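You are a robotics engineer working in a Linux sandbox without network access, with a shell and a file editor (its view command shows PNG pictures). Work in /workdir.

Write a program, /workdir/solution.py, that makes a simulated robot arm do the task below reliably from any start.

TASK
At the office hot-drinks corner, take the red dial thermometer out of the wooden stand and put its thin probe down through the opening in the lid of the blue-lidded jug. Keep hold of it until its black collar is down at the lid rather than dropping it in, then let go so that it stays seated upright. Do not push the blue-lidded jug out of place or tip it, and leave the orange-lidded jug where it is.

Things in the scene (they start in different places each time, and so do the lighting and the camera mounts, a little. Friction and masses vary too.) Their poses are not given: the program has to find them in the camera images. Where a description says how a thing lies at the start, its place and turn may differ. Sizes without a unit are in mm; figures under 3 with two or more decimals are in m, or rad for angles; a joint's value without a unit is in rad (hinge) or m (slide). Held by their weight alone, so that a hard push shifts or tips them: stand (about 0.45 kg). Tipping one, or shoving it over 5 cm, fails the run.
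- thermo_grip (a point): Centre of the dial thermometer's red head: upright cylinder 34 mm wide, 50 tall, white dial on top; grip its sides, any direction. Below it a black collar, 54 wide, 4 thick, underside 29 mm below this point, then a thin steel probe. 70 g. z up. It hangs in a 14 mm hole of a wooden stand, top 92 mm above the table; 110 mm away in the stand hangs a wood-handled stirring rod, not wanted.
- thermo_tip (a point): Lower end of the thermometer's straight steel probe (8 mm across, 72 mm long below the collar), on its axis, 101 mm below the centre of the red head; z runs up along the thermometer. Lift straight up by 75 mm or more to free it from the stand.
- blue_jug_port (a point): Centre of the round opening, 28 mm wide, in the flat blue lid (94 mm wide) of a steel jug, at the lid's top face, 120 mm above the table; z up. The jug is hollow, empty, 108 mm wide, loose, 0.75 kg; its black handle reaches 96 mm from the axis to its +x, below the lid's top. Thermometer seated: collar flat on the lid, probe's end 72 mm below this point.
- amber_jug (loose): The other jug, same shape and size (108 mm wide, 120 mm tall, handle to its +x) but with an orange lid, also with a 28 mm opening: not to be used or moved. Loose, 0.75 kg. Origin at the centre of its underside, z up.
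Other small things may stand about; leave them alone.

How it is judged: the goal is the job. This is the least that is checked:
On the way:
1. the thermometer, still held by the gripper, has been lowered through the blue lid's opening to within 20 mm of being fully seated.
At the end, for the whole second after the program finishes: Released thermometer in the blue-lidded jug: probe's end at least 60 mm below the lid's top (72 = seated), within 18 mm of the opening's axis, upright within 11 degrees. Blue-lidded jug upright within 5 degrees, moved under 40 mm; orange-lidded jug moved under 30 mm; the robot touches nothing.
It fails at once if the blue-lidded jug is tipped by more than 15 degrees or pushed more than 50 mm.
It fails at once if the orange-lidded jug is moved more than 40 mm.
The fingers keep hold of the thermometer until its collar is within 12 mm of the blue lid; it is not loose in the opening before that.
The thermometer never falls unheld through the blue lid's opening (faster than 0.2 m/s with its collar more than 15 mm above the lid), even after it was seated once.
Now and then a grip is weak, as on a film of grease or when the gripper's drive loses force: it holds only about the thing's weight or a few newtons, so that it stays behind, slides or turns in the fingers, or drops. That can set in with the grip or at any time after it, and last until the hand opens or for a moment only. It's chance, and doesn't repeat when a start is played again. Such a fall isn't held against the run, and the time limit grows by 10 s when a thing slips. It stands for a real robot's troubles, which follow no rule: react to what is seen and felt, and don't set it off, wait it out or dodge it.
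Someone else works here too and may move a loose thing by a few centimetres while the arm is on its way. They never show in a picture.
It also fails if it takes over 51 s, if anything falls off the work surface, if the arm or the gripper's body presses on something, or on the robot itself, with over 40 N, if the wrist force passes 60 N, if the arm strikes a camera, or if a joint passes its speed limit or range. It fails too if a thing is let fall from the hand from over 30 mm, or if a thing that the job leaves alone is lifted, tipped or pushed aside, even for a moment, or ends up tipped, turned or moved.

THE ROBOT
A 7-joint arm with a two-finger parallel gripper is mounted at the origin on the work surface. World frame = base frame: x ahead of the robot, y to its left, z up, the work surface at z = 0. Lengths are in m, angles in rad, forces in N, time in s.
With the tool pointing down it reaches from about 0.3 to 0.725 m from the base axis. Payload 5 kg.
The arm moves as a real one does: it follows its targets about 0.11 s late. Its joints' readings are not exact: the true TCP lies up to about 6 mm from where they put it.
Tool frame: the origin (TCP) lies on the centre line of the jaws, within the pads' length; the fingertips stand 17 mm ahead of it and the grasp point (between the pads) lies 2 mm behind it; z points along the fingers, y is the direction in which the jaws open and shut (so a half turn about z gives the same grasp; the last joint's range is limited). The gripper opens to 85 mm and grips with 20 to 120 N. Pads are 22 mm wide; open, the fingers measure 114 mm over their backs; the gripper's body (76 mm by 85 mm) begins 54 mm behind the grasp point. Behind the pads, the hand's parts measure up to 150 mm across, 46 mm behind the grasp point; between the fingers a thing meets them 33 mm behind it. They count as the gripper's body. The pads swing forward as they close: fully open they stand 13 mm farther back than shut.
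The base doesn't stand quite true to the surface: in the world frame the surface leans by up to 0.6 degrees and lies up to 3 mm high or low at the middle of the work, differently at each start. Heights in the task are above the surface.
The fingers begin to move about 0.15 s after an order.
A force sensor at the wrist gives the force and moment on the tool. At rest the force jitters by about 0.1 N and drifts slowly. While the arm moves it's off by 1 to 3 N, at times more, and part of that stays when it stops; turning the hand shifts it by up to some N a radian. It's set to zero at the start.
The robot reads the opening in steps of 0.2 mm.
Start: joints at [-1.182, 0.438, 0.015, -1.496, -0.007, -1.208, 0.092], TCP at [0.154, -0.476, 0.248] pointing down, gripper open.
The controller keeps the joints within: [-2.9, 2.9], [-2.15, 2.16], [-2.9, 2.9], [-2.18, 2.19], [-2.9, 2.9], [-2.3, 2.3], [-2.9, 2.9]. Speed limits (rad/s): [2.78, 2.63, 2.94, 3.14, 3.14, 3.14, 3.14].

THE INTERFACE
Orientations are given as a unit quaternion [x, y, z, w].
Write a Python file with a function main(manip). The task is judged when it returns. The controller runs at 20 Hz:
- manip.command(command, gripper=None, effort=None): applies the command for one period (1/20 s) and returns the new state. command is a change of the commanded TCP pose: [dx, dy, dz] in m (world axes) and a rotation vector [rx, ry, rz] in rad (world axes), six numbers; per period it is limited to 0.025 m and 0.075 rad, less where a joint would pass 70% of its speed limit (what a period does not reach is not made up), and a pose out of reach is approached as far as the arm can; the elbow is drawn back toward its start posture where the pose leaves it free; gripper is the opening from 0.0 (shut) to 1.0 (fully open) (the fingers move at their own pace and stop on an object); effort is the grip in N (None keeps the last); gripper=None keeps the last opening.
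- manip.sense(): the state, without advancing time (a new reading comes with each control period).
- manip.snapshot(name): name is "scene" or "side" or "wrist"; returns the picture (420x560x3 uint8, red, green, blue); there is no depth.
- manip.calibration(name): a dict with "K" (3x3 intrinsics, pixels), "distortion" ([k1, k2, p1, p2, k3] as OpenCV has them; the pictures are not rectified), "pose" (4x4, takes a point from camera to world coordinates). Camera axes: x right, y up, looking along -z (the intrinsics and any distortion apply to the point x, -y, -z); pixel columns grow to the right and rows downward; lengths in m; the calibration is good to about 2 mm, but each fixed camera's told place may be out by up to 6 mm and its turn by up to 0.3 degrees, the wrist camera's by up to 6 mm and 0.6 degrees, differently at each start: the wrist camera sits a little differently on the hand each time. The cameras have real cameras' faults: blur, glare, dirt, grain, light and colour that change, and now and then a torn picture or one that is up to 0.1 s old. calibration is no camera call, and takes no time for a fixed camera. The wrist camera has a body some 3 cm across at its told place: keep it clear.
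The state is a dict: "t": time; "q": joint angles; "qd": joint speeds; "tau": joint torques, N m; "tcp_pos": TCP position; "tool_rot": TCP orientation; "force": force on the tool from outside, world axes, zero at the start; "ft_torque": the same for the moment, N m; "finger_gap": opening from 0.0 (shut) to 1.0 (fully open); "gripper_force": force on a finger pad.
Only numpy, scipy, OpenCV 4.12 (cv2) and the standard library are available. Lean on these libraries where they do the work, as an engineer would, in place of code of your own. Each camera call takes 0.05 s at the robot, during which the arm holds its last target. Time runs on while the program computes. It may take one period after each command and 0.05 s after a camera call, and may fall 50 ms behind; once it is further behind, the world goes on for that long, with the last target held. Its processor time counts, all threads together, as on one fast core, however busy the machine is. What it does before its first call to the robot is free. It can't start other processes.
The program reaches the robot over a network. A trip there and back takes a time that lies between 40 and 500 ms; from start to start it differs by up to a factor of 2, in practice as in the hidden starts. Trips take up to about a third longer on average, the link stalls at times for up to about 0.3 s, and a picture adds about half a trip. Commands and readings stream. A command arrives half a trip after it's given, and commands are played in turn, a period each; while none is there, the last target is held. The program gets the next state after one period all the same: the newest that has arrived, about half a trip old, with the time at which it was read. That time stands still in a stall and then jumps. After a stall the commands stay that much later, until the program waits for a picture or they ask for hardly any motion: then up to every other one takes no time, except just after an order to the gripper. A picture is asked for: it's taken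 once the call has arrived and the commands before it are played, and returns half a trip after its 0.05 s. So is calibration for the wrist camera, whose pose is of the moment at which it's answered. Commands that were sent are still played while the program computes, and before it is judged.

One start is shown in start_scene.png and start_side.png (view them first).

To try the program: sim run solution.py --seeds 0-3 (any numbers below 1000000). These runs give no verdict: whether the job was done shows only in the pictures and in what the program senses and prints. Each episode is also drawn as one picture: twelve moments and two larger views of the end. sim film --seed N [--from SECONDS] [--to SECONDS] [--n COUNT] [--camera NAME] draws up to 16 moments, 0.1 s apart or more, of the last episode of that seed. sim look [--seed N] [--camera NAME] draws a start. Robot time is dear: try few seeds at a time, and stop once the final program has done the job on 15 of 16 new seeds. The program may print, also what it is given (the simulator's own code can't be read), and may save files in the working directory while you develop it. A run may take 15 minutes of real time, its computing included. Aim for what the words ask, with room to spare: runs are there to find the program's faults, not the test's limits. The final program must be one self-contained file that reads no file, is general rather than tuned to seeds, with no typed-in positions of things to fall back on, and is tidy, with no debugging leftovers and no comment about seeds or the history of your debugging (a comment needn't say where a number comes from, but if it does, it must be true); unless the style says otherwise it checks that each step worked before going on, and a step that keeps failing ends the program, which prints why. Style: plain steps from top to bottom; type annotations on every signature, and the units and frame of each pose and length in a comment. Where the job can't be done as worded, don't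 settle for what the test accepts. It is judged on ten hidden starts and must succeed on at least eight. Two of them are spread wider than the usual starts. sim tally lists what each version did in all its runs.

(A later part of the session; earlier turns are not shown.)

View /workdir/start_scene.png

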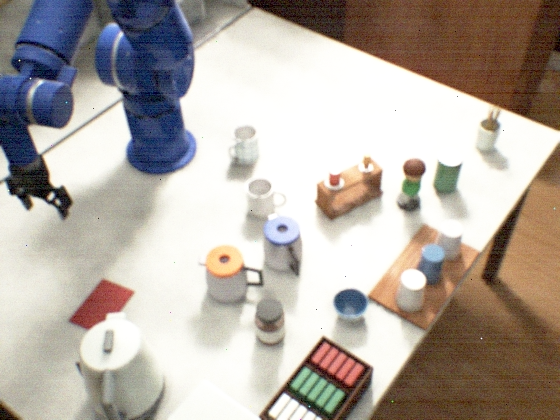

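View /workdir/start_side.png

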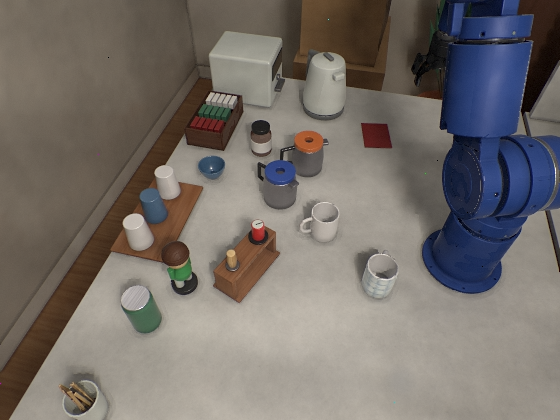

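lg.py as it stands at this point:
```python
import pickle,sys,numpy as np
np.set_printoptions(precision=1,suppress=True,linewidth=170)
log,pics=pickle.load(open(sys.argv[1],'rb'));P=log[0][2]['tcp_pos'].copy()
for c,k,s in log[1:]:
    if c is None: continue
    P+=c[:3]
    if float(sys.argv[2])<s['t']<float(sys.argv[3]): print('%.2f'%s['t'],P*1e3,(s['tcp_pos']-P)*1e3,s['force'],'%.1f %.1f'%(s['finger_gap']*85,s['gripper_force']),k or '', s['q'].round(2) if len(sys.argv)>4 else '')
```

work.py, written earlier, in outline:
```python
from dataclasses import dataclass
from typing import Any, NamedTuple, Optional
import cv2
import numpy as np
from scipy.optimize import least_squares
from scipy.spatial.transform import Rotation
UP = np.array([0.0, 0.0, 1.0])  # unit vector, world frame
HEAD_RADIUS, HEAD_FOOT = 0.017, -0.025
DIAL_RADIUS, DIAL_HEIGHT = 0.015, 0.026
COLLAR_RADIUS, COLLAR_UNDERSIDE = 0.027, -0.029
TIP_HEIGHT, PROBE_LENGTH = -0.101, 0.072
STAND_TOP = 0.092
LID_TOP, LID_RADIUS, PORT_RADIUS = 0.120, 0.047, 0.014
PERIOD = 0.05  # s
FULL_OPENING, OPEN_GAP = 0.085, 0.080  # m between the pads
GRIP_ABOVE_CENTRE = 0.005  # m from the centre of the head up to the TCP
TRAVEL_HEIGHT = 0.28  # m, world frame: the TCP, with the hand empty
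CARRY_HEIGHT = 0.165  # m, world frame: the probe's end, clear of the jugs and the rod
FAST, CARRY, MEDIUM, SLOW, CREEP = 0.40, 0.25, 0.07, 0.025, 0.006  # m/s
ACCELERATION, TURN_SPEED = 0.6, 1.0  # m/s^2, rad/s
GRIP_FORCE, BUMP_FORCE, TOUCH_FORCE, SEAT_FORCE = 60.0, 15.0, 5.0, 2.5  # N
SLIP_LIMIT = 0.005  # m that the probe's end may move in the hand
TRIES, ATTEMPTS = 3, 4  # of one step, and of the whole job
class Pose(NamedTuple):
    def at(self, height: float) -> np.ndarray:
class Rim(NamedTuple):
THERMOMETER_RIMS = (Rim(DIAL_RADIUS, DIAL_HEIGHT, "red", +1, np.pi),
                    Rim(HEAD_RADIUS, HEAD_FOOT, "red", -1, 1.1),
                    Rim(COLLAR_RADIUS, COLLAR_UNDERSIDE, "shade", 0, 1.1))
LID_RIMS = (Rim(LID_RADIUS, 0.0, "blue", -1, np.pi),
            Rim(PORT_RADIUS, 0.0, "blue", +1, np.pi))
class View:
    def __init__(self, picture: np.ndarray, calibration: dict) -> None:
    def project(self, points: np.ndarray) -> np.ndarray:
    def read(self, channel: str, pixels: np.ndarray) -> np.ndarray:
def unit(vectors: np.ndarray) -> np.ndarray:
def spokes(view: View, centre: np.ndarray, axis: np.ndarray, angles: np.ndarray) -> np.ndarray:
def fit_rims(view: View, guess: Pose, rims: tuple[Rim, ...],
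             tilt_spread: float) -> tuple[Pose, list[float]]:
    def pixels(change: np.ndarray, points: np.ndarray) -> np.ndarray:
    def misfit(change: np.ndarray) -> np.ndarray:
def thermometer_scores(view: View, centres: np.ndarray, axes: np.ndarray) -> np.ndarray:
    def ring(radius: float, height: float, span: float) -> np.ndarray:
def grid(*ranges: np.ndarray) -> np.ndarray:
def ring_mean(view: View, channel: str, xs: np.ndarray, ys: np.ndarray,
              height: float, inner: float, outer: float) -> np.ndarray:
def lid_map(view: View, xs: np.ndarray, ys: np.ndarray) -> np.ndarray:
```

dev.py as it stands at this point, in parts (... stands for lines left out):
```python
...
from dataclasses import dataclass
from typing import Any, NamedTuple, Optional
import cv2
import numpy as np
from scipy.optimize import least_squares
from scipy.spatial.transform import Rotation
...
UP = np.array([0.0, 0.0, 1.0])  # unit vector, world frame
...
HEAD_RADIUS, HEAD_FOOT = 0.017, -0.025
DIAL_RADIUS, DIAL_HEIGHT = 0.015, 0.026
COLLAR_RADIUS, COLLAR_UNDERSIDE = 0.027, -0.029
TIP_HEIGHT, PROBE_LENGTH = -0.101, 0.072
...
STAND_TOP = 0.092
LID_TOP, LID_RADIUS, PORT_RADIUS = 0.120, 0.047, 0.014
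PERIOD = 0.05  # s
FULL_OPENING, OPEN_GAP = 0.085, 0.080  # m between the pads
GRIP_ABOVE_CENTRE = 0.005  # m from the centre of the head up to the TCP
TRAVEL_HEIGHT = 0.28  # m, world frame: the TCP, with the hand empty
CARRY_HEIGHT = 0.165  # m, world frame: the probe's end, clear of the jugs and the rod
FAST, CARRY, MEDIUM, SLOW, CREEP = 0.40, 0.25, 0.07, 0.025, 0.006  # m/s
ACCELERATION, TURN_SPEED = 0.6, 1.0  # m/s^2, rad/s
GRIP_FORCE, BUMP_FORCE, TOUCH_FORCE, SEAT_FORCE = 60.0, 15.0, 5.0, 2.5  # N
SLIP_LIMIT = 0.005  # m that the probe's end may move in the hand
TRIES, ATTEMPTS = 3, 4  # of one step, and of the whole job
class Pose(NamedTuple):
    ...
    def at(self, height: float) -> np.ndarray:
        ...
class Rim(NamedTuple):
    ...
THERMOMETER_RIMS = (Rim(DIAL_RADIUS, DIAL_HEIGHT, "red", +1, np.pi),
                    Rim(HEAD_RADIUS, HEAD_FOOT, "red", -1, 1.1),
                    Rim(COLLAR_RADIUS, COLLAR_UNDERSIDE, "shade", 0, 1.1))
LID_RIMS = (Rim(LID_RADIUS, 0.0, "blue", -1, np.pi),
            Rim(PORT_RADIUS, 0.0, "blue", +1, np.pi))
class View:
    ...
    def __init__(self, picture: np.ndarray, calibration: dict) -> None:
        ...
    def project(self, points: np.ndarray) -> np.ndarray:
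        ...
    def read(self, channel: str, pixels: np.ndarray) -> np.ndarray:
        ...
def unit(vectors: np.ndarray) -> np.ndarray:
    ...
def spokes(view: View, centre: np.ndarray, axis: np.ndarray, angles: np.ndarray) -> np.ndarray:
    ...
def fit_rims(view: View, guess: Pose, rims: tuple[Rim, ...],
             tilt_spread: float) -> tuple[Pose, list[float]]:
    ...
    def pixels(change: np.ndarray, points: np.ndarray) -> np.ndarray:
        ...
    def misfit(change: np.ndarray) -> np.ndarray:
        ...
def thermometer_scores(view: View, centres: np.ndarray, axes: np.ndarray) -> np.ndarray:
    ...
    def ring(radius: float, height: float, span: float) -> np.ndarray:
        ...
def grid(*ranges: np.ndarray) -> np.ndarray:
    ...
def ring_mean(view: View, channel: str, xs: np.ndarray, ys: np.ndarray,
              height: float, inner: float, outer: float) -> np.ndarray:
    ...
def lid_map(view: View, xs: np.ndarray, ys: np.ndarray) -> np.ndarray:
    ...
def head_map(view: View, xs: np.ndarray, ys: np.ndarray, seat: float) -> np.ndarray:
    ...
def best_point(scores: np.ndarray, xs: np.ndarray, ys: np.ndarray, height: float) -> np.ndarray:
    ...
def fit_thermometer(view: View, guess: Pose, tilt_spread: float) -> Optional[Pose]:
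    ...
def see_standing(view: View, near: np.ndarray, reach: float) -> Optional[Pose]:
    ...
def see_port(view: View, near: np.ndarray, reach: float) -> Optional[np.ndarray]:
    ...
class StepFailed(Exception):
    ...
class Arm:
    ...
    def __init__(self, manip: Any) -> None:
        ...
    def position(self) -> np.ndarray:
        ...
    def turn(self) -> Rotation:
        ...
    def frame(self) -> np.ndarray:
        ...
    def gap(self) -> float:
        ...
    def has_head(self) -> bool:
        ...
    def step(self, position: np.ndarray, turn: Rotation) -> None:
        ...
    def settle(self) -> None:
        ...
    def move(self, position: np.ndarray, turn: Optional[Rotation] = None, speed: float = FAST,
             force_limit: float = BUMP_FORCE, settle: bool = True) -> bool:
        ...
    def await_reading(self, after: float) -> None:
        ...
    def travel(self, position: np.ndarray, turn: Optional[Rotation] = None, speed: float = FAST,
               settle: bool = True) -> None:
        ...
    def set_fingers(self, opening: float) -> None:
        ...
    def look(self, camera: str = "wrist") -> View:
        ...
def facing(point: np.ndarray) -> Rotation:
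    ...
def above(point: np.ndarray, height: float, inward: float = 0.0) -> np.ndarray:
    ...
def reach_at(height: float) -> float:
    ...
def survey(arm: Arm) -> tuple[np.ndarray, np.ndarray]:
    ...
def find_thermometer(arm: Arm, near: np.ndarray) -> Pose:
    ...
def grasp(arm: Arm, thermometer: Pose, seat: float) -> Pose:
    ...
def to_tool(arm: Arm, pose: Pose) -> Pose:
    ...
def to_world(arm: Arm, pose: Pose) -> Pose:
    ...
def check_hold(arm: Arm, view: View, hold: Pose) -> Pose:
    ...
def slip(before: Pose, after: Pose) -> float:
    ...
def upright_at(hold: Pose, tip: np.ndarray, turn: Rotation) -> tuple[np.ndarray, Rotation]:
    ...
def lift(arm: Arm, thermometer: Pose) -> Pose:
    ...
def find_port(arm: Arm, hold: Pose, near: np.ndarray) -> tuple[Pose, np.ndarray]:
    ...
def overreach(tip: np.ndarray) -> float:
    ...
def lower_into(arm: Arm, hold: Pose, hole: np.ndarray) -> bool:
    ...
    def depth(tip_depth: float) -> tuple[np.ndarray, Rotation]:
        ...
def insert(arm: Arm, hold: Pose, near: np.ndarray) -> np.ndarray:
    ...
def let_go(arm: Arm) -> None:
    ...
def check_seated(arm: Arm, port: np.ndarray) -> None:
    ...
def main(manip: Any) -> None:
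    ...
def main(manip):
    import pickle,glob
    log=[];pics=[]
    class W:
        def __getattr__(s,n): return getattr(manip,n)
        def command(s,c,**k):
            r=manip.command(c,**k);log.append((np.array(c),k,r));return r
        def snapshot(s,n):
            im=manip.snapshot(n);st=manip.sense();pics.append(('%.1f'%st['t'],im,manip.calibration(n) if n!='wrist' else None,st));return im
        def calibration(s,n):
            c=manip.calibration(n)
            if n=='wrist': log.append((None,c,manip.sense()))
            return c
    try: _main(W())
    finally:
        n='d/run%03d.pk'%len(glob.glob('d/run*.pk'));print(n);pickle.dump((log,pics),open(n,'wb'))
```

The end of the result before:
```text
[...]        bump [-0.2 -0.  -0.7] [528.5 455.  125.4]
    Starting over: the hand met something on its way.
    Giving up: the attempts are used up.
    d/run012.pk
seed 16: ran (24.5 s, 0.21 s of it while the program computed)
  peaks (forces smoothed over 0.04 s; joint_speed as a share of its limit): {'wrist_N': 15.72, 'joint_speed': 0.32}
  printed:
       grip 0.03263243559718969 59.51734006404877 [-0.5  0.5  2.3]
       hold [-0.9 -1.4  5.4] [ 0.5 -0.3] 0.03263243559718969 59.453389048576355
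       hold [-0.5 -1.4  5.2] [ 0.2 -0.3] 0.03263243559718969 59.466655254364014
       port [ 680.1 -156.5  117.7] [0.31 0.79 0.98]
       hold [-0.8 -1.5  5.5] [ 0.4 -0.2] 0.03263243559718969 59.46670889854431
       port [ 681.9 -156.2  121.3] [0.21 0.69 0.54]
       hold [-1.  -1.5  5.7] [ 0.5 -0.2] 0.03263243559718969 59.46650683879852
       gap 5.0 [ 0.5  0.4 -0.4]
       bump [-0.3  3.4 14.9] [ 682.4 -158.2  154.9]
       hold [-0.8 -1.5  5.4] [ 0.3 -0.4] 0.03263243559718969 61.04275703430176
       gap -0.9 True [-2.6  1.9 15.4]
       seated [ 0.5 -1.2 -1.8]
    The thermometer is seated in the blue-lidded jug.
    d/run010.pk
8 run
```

```bash
cd /workdir; python3 lg.py d/run008.pk 18.6 21.2; echo; python3 lg.py d/run012.pk 7.3 10.2;echo; python3 lg.py d/run011.pk 21.5 26; sed -n '/seed 15/,/seed 16/p' o.txt | head -24; python3 - <<'E'
import pickle,cv2,numpy as np
I=[]
for n in (5,6,8,7,11,9,12,10,2):
    log,pics=pickle.load(open('d/run%03d.pk'%n,'rb'))
    I.append(np.vstack([pics[k][1][170:,:480,::-1] for k in (4,5)]))
cv2.imwrite('m.png',np.vstack([np.hstack(I[i:i+3]) for i in (0,3,6)]))
E
```

View /workdir/m.png

```text
18.65 [ 467.5 -198.8  151. ] [-0.  -0.2  1.2] [ 0.2  0.  -0.5] 32.6 59.5  
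18.70 [ 467.5 -198.8  150.7] [ 0.  -0.3  1.4] [ 0.3 -0.1 -0.6] 32.6 59.5  
18.75 [ 467.5 -198.8  150.4] [ 0.1 -0.3  1.5] [ 0.2  0.  -0.4] 32.6 59.5  
18.80 [ 467.5 -198.8  150.2] [ 0.1 -0.4  1.6] [ 0.2  0.1 -0.5] 32.6 59.5  
18.85 [ 467.5 -198.8  149.9] [ 0.1 -0.4  1.8] [ 0.2  0.1 -0.4] 32.6 59.5  
18.90 [ 467.5 -198.8  149.6] [ 0.2 -0.4  1.9] [ 0.2  0.  -0.2] 32.6 59.5  
18.95 [ 467.5 -198.8  149.3] [ 0.2 -0.4  2. ] [ 0.1  0.1 -0.4] 32.6 59.5  
19.00 [ 467.5 -198.8  149. ] [ 0.3 -0.4  2.2] [ 0.1 -0.  -0.5] 32.6 59.5  
19.05 [ 467.5 -198.8  148.7] [ 0.3 -0.4  2.3] [ 0.2  0.1 -0.6] 32.6 59.5  
19.10 [ 467.5 -198.8  148.4] [ 0.4 -0.4  2.4] [ 0.1  0.  -0.5] 32.6 59.5  
19.15 [ 467.5 -198.8  148.1] [ 0.4 -0.4  2.6] [ 0.1  0.3 -0.2] 32.6 59.5  
19.20 [ 467.5 -198.8  147.8] [ 0.5 -0.5  2.6] [-0.3  3.2 14.9] 32.6 61.2  
19.25 [ 467.5 -198.8  149.4] [ 0.5 -0.5  0.9] [-1.8  6.6 33.4] 32.6 63.2  
19.30 [ 467.5 -198.8  151. ] [ 0.6 -0.5 -0.8] [-3.1  7.2 36.2] 32.6 63.5  
19.35 [ 467.5 -198.8  151. ] [ 0.6 -0.5 -0.8] [-4.2  7.6 37.6] 32.6 63.6  
19.40 [ 467.5 -198.8  151. ] [ 0.6 -0.5 -0.8] [-4.9  8.4 39.4] 32.6 63.8  
19.45 [ 467.5 -198.8  151. ] [ 0.7 -0.5 -0.8] [-5.9  9.  42.1] 32.6 64.1  
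19.50 [ 467.5 -198.8  151. ] [ 0.7 -0.6 -0.8] [-6.6  9.6 44.7] 32.6 64.4  
19.55 [ 467.5 -198.8  151. ] [ 0.7 -0.6 -0.8] [-7.5 10.  47.4] 32.6 64.7  
19.73 [ 467.5 -198.8  151. ] [ 0.8 -0.7 -0.8] [-7.9 10.4 51.2] 32.6 65.1 {'gripper': 0.9411764705882353, 'effort': 60.0} 
19.78 [ 467.5 -198.8  151. ] [ 0.8 -0.7 -0.8] [-7.9 10.6 51.8] 32.6 65.1  
19.83 [ 467.5 -198.8  151. ] [ 0.8 -0.7 -0.8] [-7.9 10.9 52.1] 32.6 65.2  
19.88 [ 467.5 -198.8  151. ] [ 0.9 -0.7 -0.8] [-8.3 11.  53. ] 32.6 65.3  
19.93 [ 467.5 -198.8  151. ] [ 0.9 -0.7 -1. ] [ 0.9 -0.6  1.7] 38.5 0.0  
19.98 [ 467.5 -198.8  151. ] [ 0.9 -0.6 -1.1] [ 0.5 -0.2  0.8] 45.8 0.0  
20.03 [ 467.5 -198.8  151. ] [ 1.  -0.6 -1.2] [ 0.4 -0.2  0.4] 53.2 0.0  
20.08 [ 467.5 -198.8  151. ] [ 1.  -0.5 -1.2] [ 0.1 -0.2  0.2] 60.6 0.0  
20.13 [ 467.5 -198.8  151. ] [ 1.1 -0.5 -1.2] [ 0.5 -0.1  0.1] 67.6 0.0  
20.18 [ 467.5 -198.8  151. ] [ 1.  -0.7 -1.2] [ 0.2 -0.3  0.4] 74.5 0.0  
20.23 [ 467.5 -198.8  151. ] [ 1.  -0.9 -1.2] [ 0.3 -0.   0.4] 79.6 0.0  
20.28 [ 467.5 -198.8  151.2] [ 1.1 -0.9 -1.5] [0.2 0.  0.3] 80.1 0.0  
20.33 [ 467.5 -198.8  152.3] [ 1.1 -0.8 -2.5] [ 0.2 -0.   0.1] 80.1 0.0  
20.38 [ 467.5 -198.8  154.7] [ 0.6 -0.6 -5. ] [ 0.3 -0.5  0.5] 80.1 0.0  
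20.43 [ 467.5 -198.8  158.8] [-0.  -0.4 -9. ] [ 0.4 -0.2 -0.2] 80.1 0.0  
20.48 [ 467.5 -198.8  164.2] [ -0.9  -0.1 -13.9] [ 0.4  0.1 -0. ] 80.1 0.0  
20.53 [ 467.5 -198.8  170.5] [ -2.4   0.5 -18.6] [ 0.3  0.1 -0.5] 80.1 0.0  
20.58 [ 467.5 -198.8  177. ] [ -4.3   1.1 -22.3] [-0.1 -0.1 -1.4] 80.1 0.0  
20.63 [ 467.5 -198.8  183.5] [ -4.9   1.3 -23.9] [ 0.2 -0.8 -1.3] 80.1 0.0  
20.68 [ 467.5 -198.8  190. ] [ -4.    1.  -23.5] [ 0.1 -0.1 -0.9] 80.1 0.0  
20.73 [ 467.5 -198.8  196.5] [ -2.3   0.4 -22.1] [-0.1 -0.2 -0.8] 80.1 0.0  
20.78 [ 467.5 -198.8  202.7] [ -1.1   0.  -20.6] [-0.2 -0.3 -0.5] 80.1 0.0  
20.83 [ 467.5 -198.8  208.2] [ -0.7  -0.1 -18.9] [ 0.1 -0.7  0.4] 80.1 0.0  
20.88 [ 467.5 -198.8  212.3] [ -0.8  -0.1 -16.4] [-0.3 -0.4 -0.4] 80.1 0.0  
20.93 [ 467.5 -198.8  214.7] [ -0.8  -0.1 -12.6] [-0.4  0.4  0.4] 80.1 0.0  
20.98 [ 467.5 -198.8  215.7] [-0.6 -0.2 -8.1] [-0.2  0.2  1. ] 80.1 0.0  
21.03 [ 467.5 -198.8  216. ] [-0.1 -0.3 -3.7] [-0.2 -0.2  0.9] 80.1 0.0  
21.08 [ 467.5 -198.8  216. ] [ 0.4 -0.5 -0.6] [ 0.2 -0.5  0.6] 80.1 0.0  
21.13 [ 467.5 -198.8  216. ] [ 0.6 -0.5  0.9] [ 0.2 -0.   0.7] 80.1 0.0  
21.18 [ 467.5 -198.8  216. ] [ 0.3 -0.4  1.1] [ 0.5 -0.   0.3] 80.1 0.0  

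7.32 [533.5 445.5 129.4] [ 1.3 -0.2 27.1] [-0.8 -1.   0.2] 84.9 0.0  
7.37 [533.5 445.5 127.2] [ 0.9 -0.2 25.7] [-0.3 -0.8  0.4] 84.9 0.0  
7.42 [533.5 445.5 126.1] [ 0.7 -0.1 23.4] [-0.  -0.1 -0.1] 84.9 0.0  
7.47 [533.5 445.5 125.8] [ 0.7  0.  20.5] [-0.3  0.   0.6] 84.9 0.0  
7.52 [533.5 445.5 125.8] [ 0.6  0.  17.3] [-0.2 -0.1 -0. ] 84.9 0.0  
7.57 [533.5 445.5 125.8] [ 0.5 -0.  14. ] [-1.  -0.6  0.6] 84.9 0.0  
7.62 [533.5 445.5 125.8] [ 0.4 -0.1 10.7] [-0.4 -0.7  0.5] 84.9 0.0  
7.67 [533.5 445.5 125.8] [ 0.3 -0.3  7.4] [-1.1 -0.6  0.3] 84.9 0.0  
7.72 [533.5 445.5 125.8] [ 0.1 -0.5  4.4] [-0.5 -0.6 -0. ] 84.9 0.0  
7.77 [533.5 445.5 125.8] [-0.1 -0.7  1.9] [-0.5 -0.6 -0.1] 84.9 0.0  
7.82 [533.5 445.5 125.8] [-0.3 -0.8  0.4] [-0.6 -0.4  0. ] 84.9 0.0  
7.87 [533.5 445.5 125.8] [-0.3 -0.8 -0.3] [-0.1 -0.9  0.2] 84.9 0.0  
7.92 [533.5 445.5 125.8] [-0.5 -0.8 -0.5] [-0.1 -0.4  0.4] 84.9 0.0  
7.97 [533.5 445.5 125.8] [-0.8 -0.8 -0.5] [-0.6 -0.3  0.1] 84.9 0.0  
8.39 [533.5 445.5 125.8] [-0.3 -0.7  0. ] [-0.5 -0.4  0.3] 84.9 0.0 {'gripper': 0.0, 'effort': 60.0} 
8.44 [533.5 445.5 125.8] [-0.2 -0.7 -0. ] [-0.4 -0.4  0.1] 84.9 0.0  
8.49 [533.5 445.5 125.8] [-0.3 -0.6 -0. ] [-0.3 -0.4  0.3] 84.9 0.0  
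8.54 [533.5 445.5 125.8] [-0.4 -0.4  0. ] [-0.6 -0.4  0.2] 84.9 0.0  
8.59 [533.5 445.5 125.8] [-0.3 -0.2  0.2] [-0.6 -0.3 -0. ] 80.6 0.0  
8.64 [533.5 445.5 125.8] [-0.2 -0.2  0.3] [-0.4 -0.1  0.3] 74.0 0.0  
8.69 [533.5 445.5 125.8] [ 0.  -0.3  0.5] [-0.5 -0.2  0.3] 67.1 0.0  
8.74 [533.5 445.5 125.8] [ 0.2 -0.4  0.5] [-0.5 -0.3  0.3] 60.1 0.0  
8.79 [533.5 445.5 125.8] [ 0.2 -0.4  0.5] [-0.5 -0.3  0.2] 52.6 0.0  
8.84 [533.5 445.5 125.8] [ 0.2 -0.4  0.5] [-0.5 -0.2  0.2] 45.1 0.0  
8.89 [533.5 445.5 125.8] [ 0.2 -0.4  0.5] [ 0.4 -2.2  3.7] 37.3 2.2  
8.94 [533.5 445.5 125.8] [ 0.4 -0.3  0.8] [-1.6 -0.6  7.6] 32.6 59.2  
8.99 [533.5 445.5 125.8] [ 0.4 -0.1  0.9] [-0.6 -0.3 -0.6] 32.5 59.4  
9.04 [533.5 445.5 125.8] [ 0.3 -0.1  1. ] [-0.1 -0.6 -0.5] 32.5 59.5  
9.09 [533.5 445.5 125.8] [ 0.2 -0.2  0.9] [ 0.1 -0.5 -0.3] 32.5 59.5  
9.14 [533.5 445.5 125.8] [ 0.2 -0.2  0.8] [-0.6 -0.8  6.7] 32.5 60.2  
9.32 [533.5 445.5 126.8] [ 0.4 -0.1 -0.2] [-1.8 -1.1  7.8] 32.5 60.4  
9.38 [533.5 445.5 127.1] [ 0.4 -0.1 -0.5] [-1.4 -1.2  6.9] 32.5 60.4  
9.43 [533.5 445.5 128.2] [ 0.5 -0.  -1.6] [-0.6 -1.4  2.9] 32.5 59.8  
9.47 [533.5 445.5 130.6] [ 0.5  0.1 -3.9] [-0.2 -1.  -0.7] 32.5 59.5  
9.53 [533.5 445.5 133.8] [ 0.6  0.4 -6.8] [-0.4 -0.9 -0.6] 32.5 59.5  
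9.57 [533.5 445.5 137.3] [ 1.   0.9 -9.7] [-1.  -1.8 -1. ] 32.5 59.5  
9.62 [533.5 445.5 140.8] [  0.9   0.8 -12.2] [-1.  -0.1 -0.9] 32.5 59.5  
9.68 [533.5 445.5 144.3] [  0.2   0.  -14.3] [-1.  -0.1 -1.1] 32.5 59.5  
9.72 [533.5 445.5 147.8] [ -0.2  -0.6 -16.1] [-0.7 -0.3 -0.9] 32.5 59.5  
9.78 [533.5 445.5 151.3] [ -0.3  -1.1 -16.9] [-0.5 -1.  -1.5] 32.5 59.5  
9.82 [533.5 445.5 154.8] [ -0.2  -1.4 -16.7] [ 0.2 -0.4 -0.8] 32.5 59.5  
9.88 [533.5 445.5 158.3] [  0.2  -1.7 -15.5] [-0.2 -0.1 -0.7] 32.5 59.5  
9.93 [533.5 445.5 161.8] [  0.7  -1.9 -13.9] [-0.5  0.4 -0.1] 32.5 59.5  
9.97 [533.5 445.5 165.3] [  1.3  -2.1 -12.3] [ 0.2  0.7 -0.1] 32.5 59.5  
10.03 [533.5 445.5 168.8] [  1.7  -2.4 -11.1] [ 0.4  0.2 -0.2] 32.5 59.5  
10.07 [533.5 445.5 172.3] [  2.1  -2.7 -10.3] [ 0.5 -0.2  0.1] 32.5 59.5  
10.12 [533.5 445.5 175.8] [  2.2  -3.  -10. ] [-0.9 -0.8 -0.2] 32.5 59.5  
10.18 [533.5 445.5 179.3] [  1.9  -2.7 -10.1] [-0.4 -1.2 -0.8] 32.5 59.5  

21.51 [ 349.3 -246.2  150.4] [ 0.3 -0.3  2. ] [0.7 0.  0.8] 33.5 10.3  
21.51 [ 349.3 -246.2  150.1] [ 0.3 -0.3  2.3] [0.7 0.  0.8] 33.5 10.3  
21.51 [ 349.3 -246.2  150.1] [ 0.3 -0.3  2.3] [0.7 0.  0.8] 33.5 10.3  
21.51 [ 349.3 -246.2  150.1] [ 0.3 -0.3  2.3] [0.7 0.  0.8] 33.5 10.3  
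21.51 [ 349.3 -246.2  150.1] [ 0.3 -0.3  2.3] [0.7 0.  0.8] 33.5 10.3  
21.80 [ 349.3 -246.2  150.1] [ 0.  -0.3  1. ] [0.5 0.4 0.9] 33.5 10.3  
21.85 [ 349.3 -246.2  149.8] [ 0.  -0.3  1.3] [0.5 0.3 0.8] 33.5 10.3  
21.90 [ 349.3 -246.2  149.5] [ 0.1 -0.3  1.6] [0.1 0.1 0.3] 33.5 10.3  
21.95 [ 349.3 -246.2  149.2] [ 0.2 -0.4  1.9] [-0.1  0.1 -0. ] 33.5 10.3  
22.00 [ 349.3 -246.2  148.9] [ 0.4 -0.6  2.2] [ 0.4 -0.1 -0.2] 33.5 10.2  
22.05 [ 349.3 -246.2  148.6] [ 0.3 -0.6  2.4] [1.1 0.3 1. ] 33.5 10.4  
22.10 [ 349.3 -246.2  148.3] [ 0.  -0.5  2.5] [ 0.9 -0.2  1.1] 33.5 10.4  
22.15 [ 349.3 -246.2  148. ] [-0.1 -0.4  2.7] [ 0.4 -0.8  0.9] 33.5 10.4  
22.20 [ 349.3 -246.2  147.7] [-0.  -0.3  2.9] [ 0.3 -0.8  1.1] 33.5 10.4  
22.25 [ 349.3 -246.2  147.5] [-0.1 -0.2  3. ] [ 0.4 -0.6  1.1] 33.5 10.4  
22.30 [ 349.3 -246.2  147.4] [ 0.1 -0.3  2.9] [ 0.4 -0.3  1.2] 33.5 10.4  
22.35 [ 349.3 -246.2  147.4] [ 0.2 -0.4  2.5] [0.7 0.3 1.1] 33.5 10.3  
22.40 [ 349.3 -246.2  147.4] [ 0.1 -0.3  2. ] [0.9 0.1 1.2] 33.5 10.3  
22.45 [ 349.3 -246.2  147.4] [ 0.1 -0.3  1.6] [0.4 0.1 1.1] 33.5 10.3  
22.50 [ 349.3 -246.2  147.4] [ 0.  -0.2  1.2] [ 0.3 -0.2  1.1] 33.5 10.3  
22.55 [ 349.3 -246.2  147.4] [ 0.  -0.2  1. ] [ 0.1 -0.3  1.1] 33.5 10.3  
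23.00 [ 349.3 -246.2  147.3] [-0.  -0.3  0.4] [0.3 0.  0.9] 33.5 10.3  
23.05 [ 349.3 -246.2  147.1] [-0.  -0.3  0.6] [ 0.3 -0.1  1. ] 33.5 10.3  
23.07 [ 349.3 -246.2  146.8] [-0.  -0.3  0.9] [0.4 0.  0.9] 33.5 10.3  
23.07 [ 349.3 -246.2  146.6] [-0.  -0.3  1.2] [0.4 0.  0.9] 33.5 10.3  
23.07 [ 349.3 -246.2  146.6] [-0.  -0.3  1.2] [0.4 0.  0.9] 33.5 10.3  
23.25 [ 349.3 -246.2  146.6] [-0.  -0.3  1.2] [ 0.3 -0.1  1. ] 33.5 10.3  
23.30 [ 349.3 -246.2  146.3] [-0.  -0.3  1.4] [ 0.3 -0.   0.9] 33.5 10.3  
23.35 [ 349.3 -246.2  146. ] [ 0.1 -0.4  1.7] [ 0.3 -0.   0.3] 33.5 10.3  
23.40 [ 349.3 -246.2  145.7] [ 0.3 -0.6  1.9] [0.6 0.2 0.7] 33.5 10.3  
23.45 [ 349.3 -246.2  145.4] [ 0.1 -0.5  2. ] [ 0.9 -0.2  0.8] 33.5 10.3  
23.50 [ 349.3 -246.2  145.1] [ 0.  -0.3  2.1] [-0.  -0.6  1.1] 33.5 10.3  
23.55 [ 349.3 -246.2  144.8] [ 0.1 -0.2  2.3] [-0.2 -0.4  1.1] 33.5 10.4  
23.60 [ 349.3 -246.2  144.5] [ 0.3 -0.2  2.5] [-0.3 -0.5  1.1] 33.5 10.3  
23.65 [ 349.3 -246.2  144.2] [ 0.4 -0.2  2.6] [ 0.2 -0.5  1. ] 33.5 10.3  
23.70 [ 349.3 -246.2  144. ] [ 0.4 -0.3  2.5] [0.7 0.1 0.9] 33.5 10.3  
23.71 [ 349.3 -246.2  143.7] [ 0.4 -0.3  2.8] [0.8 0.1 0.9] 33.5 10.3  
23.71 [ 349.3 -246.2  143.4] [ 0.4 -0.3  3. ] [0.8 0.1 0.9] 33.5 10.3  
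23.71 [ 349.3 -246.2  143.4] [ 0.4 -0.3  3. ] [0.8 0.1 0.9] 33.5 10.3  
23.90 [ 349.3 -246.2  143.4] [ 0.4 -0.3  2.6] [ 0.8  9.5 43.9] 32.8 59.1  
23.95 [ 349.3 -246.2  145. ] [ 0.4 -0.3  1. ] [-1.  9. 45.] 32.8 59.2  
24.00 [ 349.3 -246.2  146.6] [ 0.4 -0.3 -0.6] [-1.5  9.1 45.2] 32.8 59.2  
24.05 [ 349.3 -246.2  146.6] [ 0.5 -0.4 -0.6] [-4.8 10.6 48.7] 32.8 59.4  
24.10 [ 349.3 -246.2  146.6] [ 0.5 -0.4 -0.6] [-5.3 11.4 49.3] 32.8 59.5  
24.15 [ 349.3 -246.2  146.6] [ 0.5 -0.4 -0.6] [-5.3 11.4 49.3] 32.8 59.5  
24.20 [ 349.3 -246.2  146.6] [ 0.5 -0.4 -0.6] [-5.3 11.3 49.3] 32.8 59.5  
24.25 [ 349.3 -246.2  146.6] [ 0.5 -0.4 -0.6] [-5.2 11.3 49.3] 32.8 59.6  
24.48 [ 349.3 -246.2  146.6] [ 0.5 -0.6 -0.6] [-1.1  9.5 42.7] 32.8 59.1 {'gripper': 0.9411764705882353, 'effort': 60.0} 
24.52 [ 349.3 -246.2  146.6] [ 0.5 -0.6 -0.6] [-1.1  9.6 41.6] 32.8 59.0  
24.57 [ 349.3 -246.2  146.6] [ 0.5 -0.5 -0.6] [-2.7  9.  42.7] 32.8 59.0  
24.62 [ 349.3 -246.2  146.6] [ 0.6 -0.6 -0.6] [-3.8 10.7 45.4] 32.8 59.1  
24.68 [ 349.3 -246.2  146.6] [ 0.5 -0.5 -0.9] [-0.9  1.  -1.1] 35.2 0.0  
24.73 [ 349.3 -246.2  146.6] [ 0.5 -0.6 -0.9] [-0.4  0.  -0.8] 42.2 0.0  
24.77 [ 349.3 -246.2  146.6] [ 0.6 -0.6 -0.9] [-0.1 -0.1 -0.3] 49.6 0.0  
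24.82 [ 349.3 -246.2  146.6] [ 0.6 -0.7 -0.9] [-0.1 -0.2 -0.2] 57.0 0.0  
24.88 [ 349.3 -246.2  146.6] [ 0.5 -0.7 -0.9] [ 0.1 -0.3 -0.1] 64.3 0.0  
24.93 [ 349.3 -246.2  146.6] [ 0.5 -0.8 -0.9] [ 0.1 -0.1 -0.2] 71.2 0.0  
24.98 [ 349.3 -246.2  146.6] [ 0.5 -0.8 -0.9] [ 0.1 -0.1 -0.3] 77.9 0.0  
25.02 [ 349.3 -246.2  146.8] [ 0.5 -0.8 -1.1] [ 0.1 -0.1 -0.2] 79.9 0.0  
25.07 [ 349.3 -246.2  147.9] [ 0.5 -0.8 -2.1] [ 0.   0.  -0.1] 80.1 0.0  
25.12 [ 349.3 -246.2  150.3] [ 0.5 -0.8 -4.6] [ 0.2 -0.1 -0.2] 80.1 0.0  
25.18 [ 349.3 -246.2  154.4] [ 0.4 -0.8 -8.6] [ 0.7 -0.5  0.1] 80.1 0.0  
25.23 [ 349.3 -246.2  159.8] [ -0.8  -0.2 -14. ] [-0.1 -0.6 -0.4] 80.1 0.0  
25.27 [ 349.3 -246.2  166.1] [ -2.5   0.6 -19.4] [ 0.5  0.3 -1. ] 80.1 0.0  
25.32 [ 349.3 -246.2  172.6] [ -4.3   1.6 -23.8] [-0.1  0.5 -1.6] 80.1 0.0  
25.38 [ 349.3 -246.2  179.1] [ -4.9   2.  -25.9] [-0.5  0.  -1.4] 80.1 0.0  
25.43 [ 349.3 -246.2  185.6] [ -4.    1.5 -26. ] [-0.2 -0.7 -0.3] 80.1 0.0  
25.48 [ 349.3 -246.2  192.1] [ -2.6   0.7 -25. ] [ 1.1 -1.  -0. ] 80.1 0.0  
25.52 [ 349.3 -246.2  198.3] [ -1.7   0.2 -23.9] [ 0.1 -1.8  0.2] 80.1 0.0  
25.57 [ 349.3 -246.2  203.8] [ -1.4  -0.1 -22.3] [-0.8 -0.8 -0.9] 80.1 0.0  
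25.62 [ 349.3 -246.2  207.9] [ -1.4  -0.1 -19.7] [ 0.2 -1.6 -0.9] 80.1 0.0  
25.68 [ 349.3 -246.2  210.3] [ -1.5  -0.2 -15.8] [ 0.2 -1.  -0.1] 80.1 0.0  
25.73 [ 349.3 -246.2  211.3] [ -1.4  -0.4 -10.9] [ 0.7 -0.4  0.3] 80.1 0.0  
25.77 [ 349.3 -246.2  211.6] [-1.1 -0.7 -6.1] [0.4 0.  0.9] 80.1 0.0  
25.82 [ 349.3 -246.2  211.6] [-0.6 -1.  -2.4] [ 0.6 -0.6  0.8] 80.1 0.0  
25.88 [ 349.3 -246.2  211.6] [-0.3 -1.2 -0.1] [ 0.3 -0.2  0.6] 80.1 0.0  
25.93 [ 349.3 -246.2  211.6] [-0.4 -1.2  0.7] [ 0.2 -0.1  0.1] 80.1 0.0  
25.98 [ 349.3 -246.2  211.6] [-0.7 -1.   0.7] [ 0.2 -0.  -0.2] 80.1 0.0  
seed 15: ran (40.17 s, 0.3 s of it while the program computed)
  peaks (forces smoothed over 0.04 s; joint_speed as a share of its limit): {'wrist_N': 16.25, 'joint_speed': 0.46}
  printed:
       survey 0.33682853 0.22798415
       survey [0.53  0.447 0.121] [ 0.494 -0.204  0.12 ]
       thermo [534.4 445.7 120.6] [ 0.2 -0.6] [1.   0.94 0.9 ]
       thermo [533.5 445.5 119.9] [ 0.4 -0.6] [1.   0.92 0.96]
       thermo [533.6 445.6 120.3] [ 0.4 -0.7] [1.  0.9 1. ]
       grip 0.03246422716627635 60.23671746253967 [-0.6 -0.8  6.7]
       thermo [533.1 450.3 128.7] [2.3 0.2] [0.27 0.94 0.94]
       thermo [528.2 450.1 204.9] [ 0.4 -0.3] [0.71 0.96 0.98]
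       hold [-1.1 -6.   6.8] [0.2 0.4] 0.03246422716627635 59.61870074272156
    The grip is weak: setting the thermometer back to grip it anew.
       thermo [533.1 445.5 125.4] [0.1 0. ] [0.73 0.92 0.5 ]
       hold [-1.2 -6.1  6.9] [0.3 0.4] 0.03246422716627635 59.49580729007721
       gap 5.1 [-0.5 -0.3 -0.5]
       bump [-1.4 -0.6  8.6] [538.2 441.7 126.7]
       thermo [534.  445.9 120.3] [-0.2 -0.3] [0.73 0.4  0.94]
       hold [-0.7 -5.9  6.4] [-0.1  0.5] 0.03246422716627635 60.43937802314758
       gap -0.0 True [ 0.  -1.8  8.2]
    Starting over: the thermometer slipped on being lifted.
       thermo [533.6 445.6 119.2] [ 0.5 -0.4] [1.  1.  0.9]
       thermo [533.8 445.7 119.3] [ 0.3 -0.6] [1.   0.88 0.9 ]
       thermo [534.1 445.7 120. ] [ 0.2 -0.6] [1.   0.85 0.96]
```

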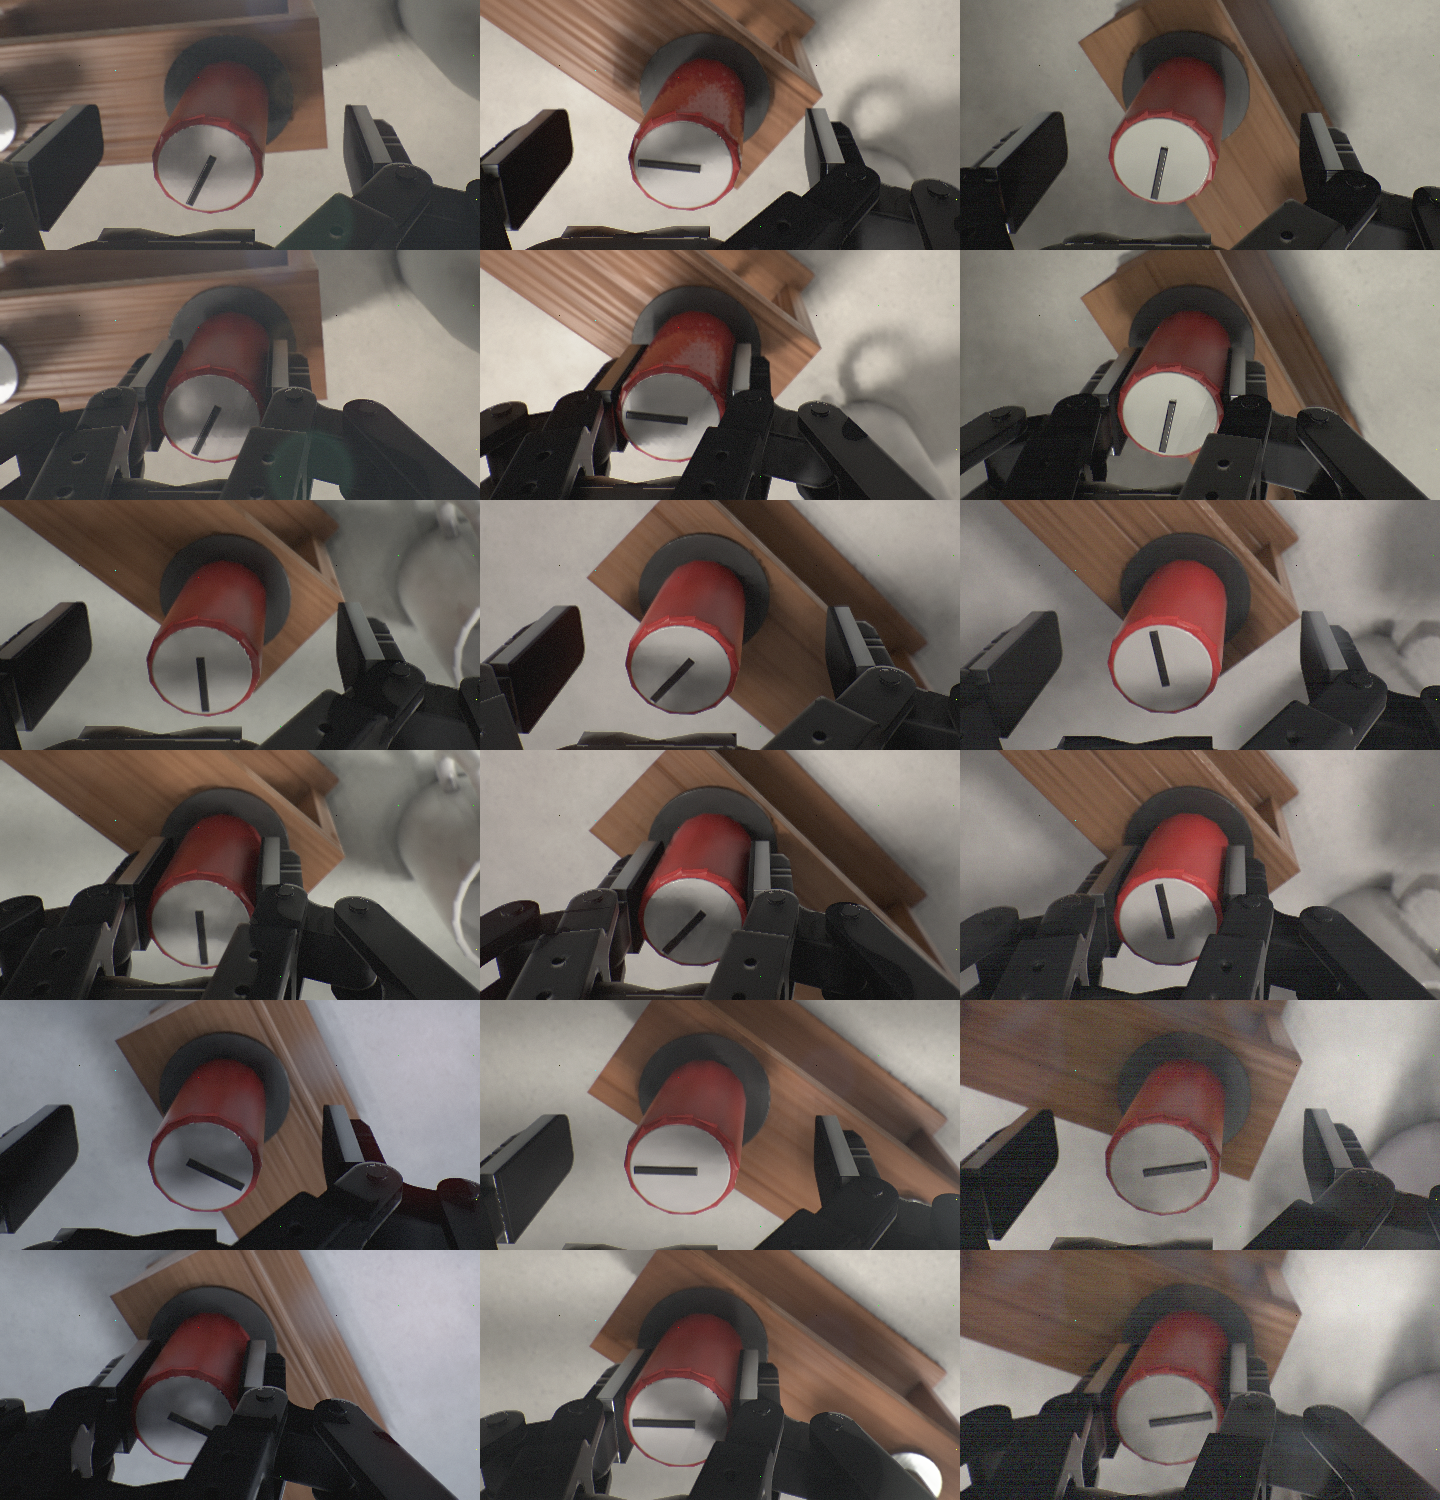

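```bash
cd /workdir; cat > t6.py <<'E'
from work import *
import pickle
np.set_printoptions(precision=1,suppress=True)
for n,hy,hz in ((5,2.1,8.4),(6,-4.3,7.6),(8,1.3,11),(7,-.9,5.8),(11,2.5,6.9),(9,1.1,7.3),(12,-6,6.8),(10,-1.4,5.4),(2,1.4,4),(4,-2.2,4.2),(3,-2.6,7.2)):
    log,pics=pickle.load(open('d/run%03d.pk'%n,'rb'));_,c,s=log[0]
    T=np.eye(4);T[:3,:3]=Rotation.from_quat(s['tool_rot']).as_matrix();T[:3,3]=s['tcp_pos'];M=np.linalg.inv(T)@c['pose']
    o=[]
    for k in (2,3,4):
        v=View(pics[k][1],{**c,'pose':M});ys=np.arange(.028,.057,.00025);e=[]
        for sg in(-1,1):
            P=grid(np.arange(-.005,.0051,.001),sg*ys,[.004]).reshape(11,-1,3);p=v.read('shade',v.project(P)).mean(0)
            e.append(sg*ys[3:-3][(p[6:]-p[:-6]).argmin()])
        sc=.085/(e[1]-e[0]);mid=np.array([0,np.mean(e),.004])-M[:3,3]
        o.append(np.array([-(M[1,3]+sc*mid[1]),.004-M[2,3]-sc*mid[2]])*1e3)
    print(n,M[:3,3]*1e3,*o,hy,hz, 'zvis %.1f'%(pics[4][3]['tcp_pos'][2]*1e3-hz-121))
E
python3 t6.py; python3 lg.py d/run011.pk 0 30 | awk '{print $1,$(NF-1),$NF}' | uniq -f1 | sed -n 1,60p | tr '\n' ';'
```

```text
5 [  71.4   23.3 -125.5] [-2.9  2.2] [-2.9  2.2] [-2.9  2.2] 2.1 8.4 zvis -7.2
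6 [  71.4   23.3 -125.5] [ 3.5 -1.9] [ 3.6 -1.5] [ 3.4 -1.2] -4.3 7.6 zvis -6.5
8 [  71.4   23.3 -125.6] [-2.  -1.5] [-2.  -1.5] [-2.  -1.5] 1.3 11 zvis -12.1
7 [  71.4   23.3 -125.5] [0.  5.1] [0.  5.1] [0.  5.1] -0.9 5.8 zvis -1.9
11 [  71.4   23.2 -125.5] [-3.2  3. ] [-3.4  3.3] [-3.3  3.7] 2.5 6.9 zvis -3.5
9 [  71.4   23.3 -125.5] [-1.7  1.9] [-1.7  1.9] [-1.8  2.6] 1.1 7.3 zvis -5.6
12 [  71.4   23.3 -125.6] [5.  4.8] [5.  4.8] [4.9 5.5] -6 6.8 zvis -1.9
10 [  71.4   23.3 -125.5] [0.6 4.1] [0.6 4.1] [0.6 4.1] -1.4 5.4 zvis -1.6
2 [  71.4   23.3 -125.5] [-2.1  5.1] [-2.1  5.1] [-2.1  5.5] 1.4 4 zvis 0.1
4 [  71.4   23.3 -125.6] [1.3 2.2] [1.3 2.2] [1.1 2.6] -2.2 4.2 zvis -0.5
3 [  71.4   23.2 -125.5] [1.5 1.9] [1.7 1.5] [1.5 1.9] -2.6 7.2 zvis -6.7
0.50 84.9 0.0;8.06 'effort': 60.0};8.11 84.9 0.0;8.26 81.6 0.0;8.31 75.0 0.0;8.36 68.3 0.0;8.41 61.2 0.0;8.46 53.8 0.0;8.51 46.3 0.0;8.56 38.5 0.0;8.61 32.6 59.3;8.66 32.6 59.5;9.03 32.6 60.5;9.12 32.6 60.4;9.18 32.6 59.5;9.93 32.6 59.6;11.93 32.6 59.5;11.97 33.3 19.5;12.03 33.5 11.6;12.07 33.5 10.5;12.12 33.5 10.4;12.18 33.5 10.3;21.35 33.5 10.5;21.40 33.5 10.6;21.45 33.5 10.4;21.51 33.5 10.3;22.00 33.5 10.2;22.05 33.5 10.4;22.35 33.5 10.3;23.55 33.5 10.4;23.60 33.5 10.3;23.90 32.8 59.1;23.95 32.8 59.2;24.05 32.8 59.4;24.10 32.8 59.5;24.25 32.8 59.6;24.48 'effort': 60.0};24.52 32.8 59.0;24.62 32.8 59.1;24.68 35.2 0.0;24.73 42.2 0.0;24.77 49.6 0.0;24.82 57.0 0.0;24.88 64.3 0.0;24.93 71.2 0.0;24.98 77.9 0.0;25.02 79.9 0.0;25.07 80.1 0.0;
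```

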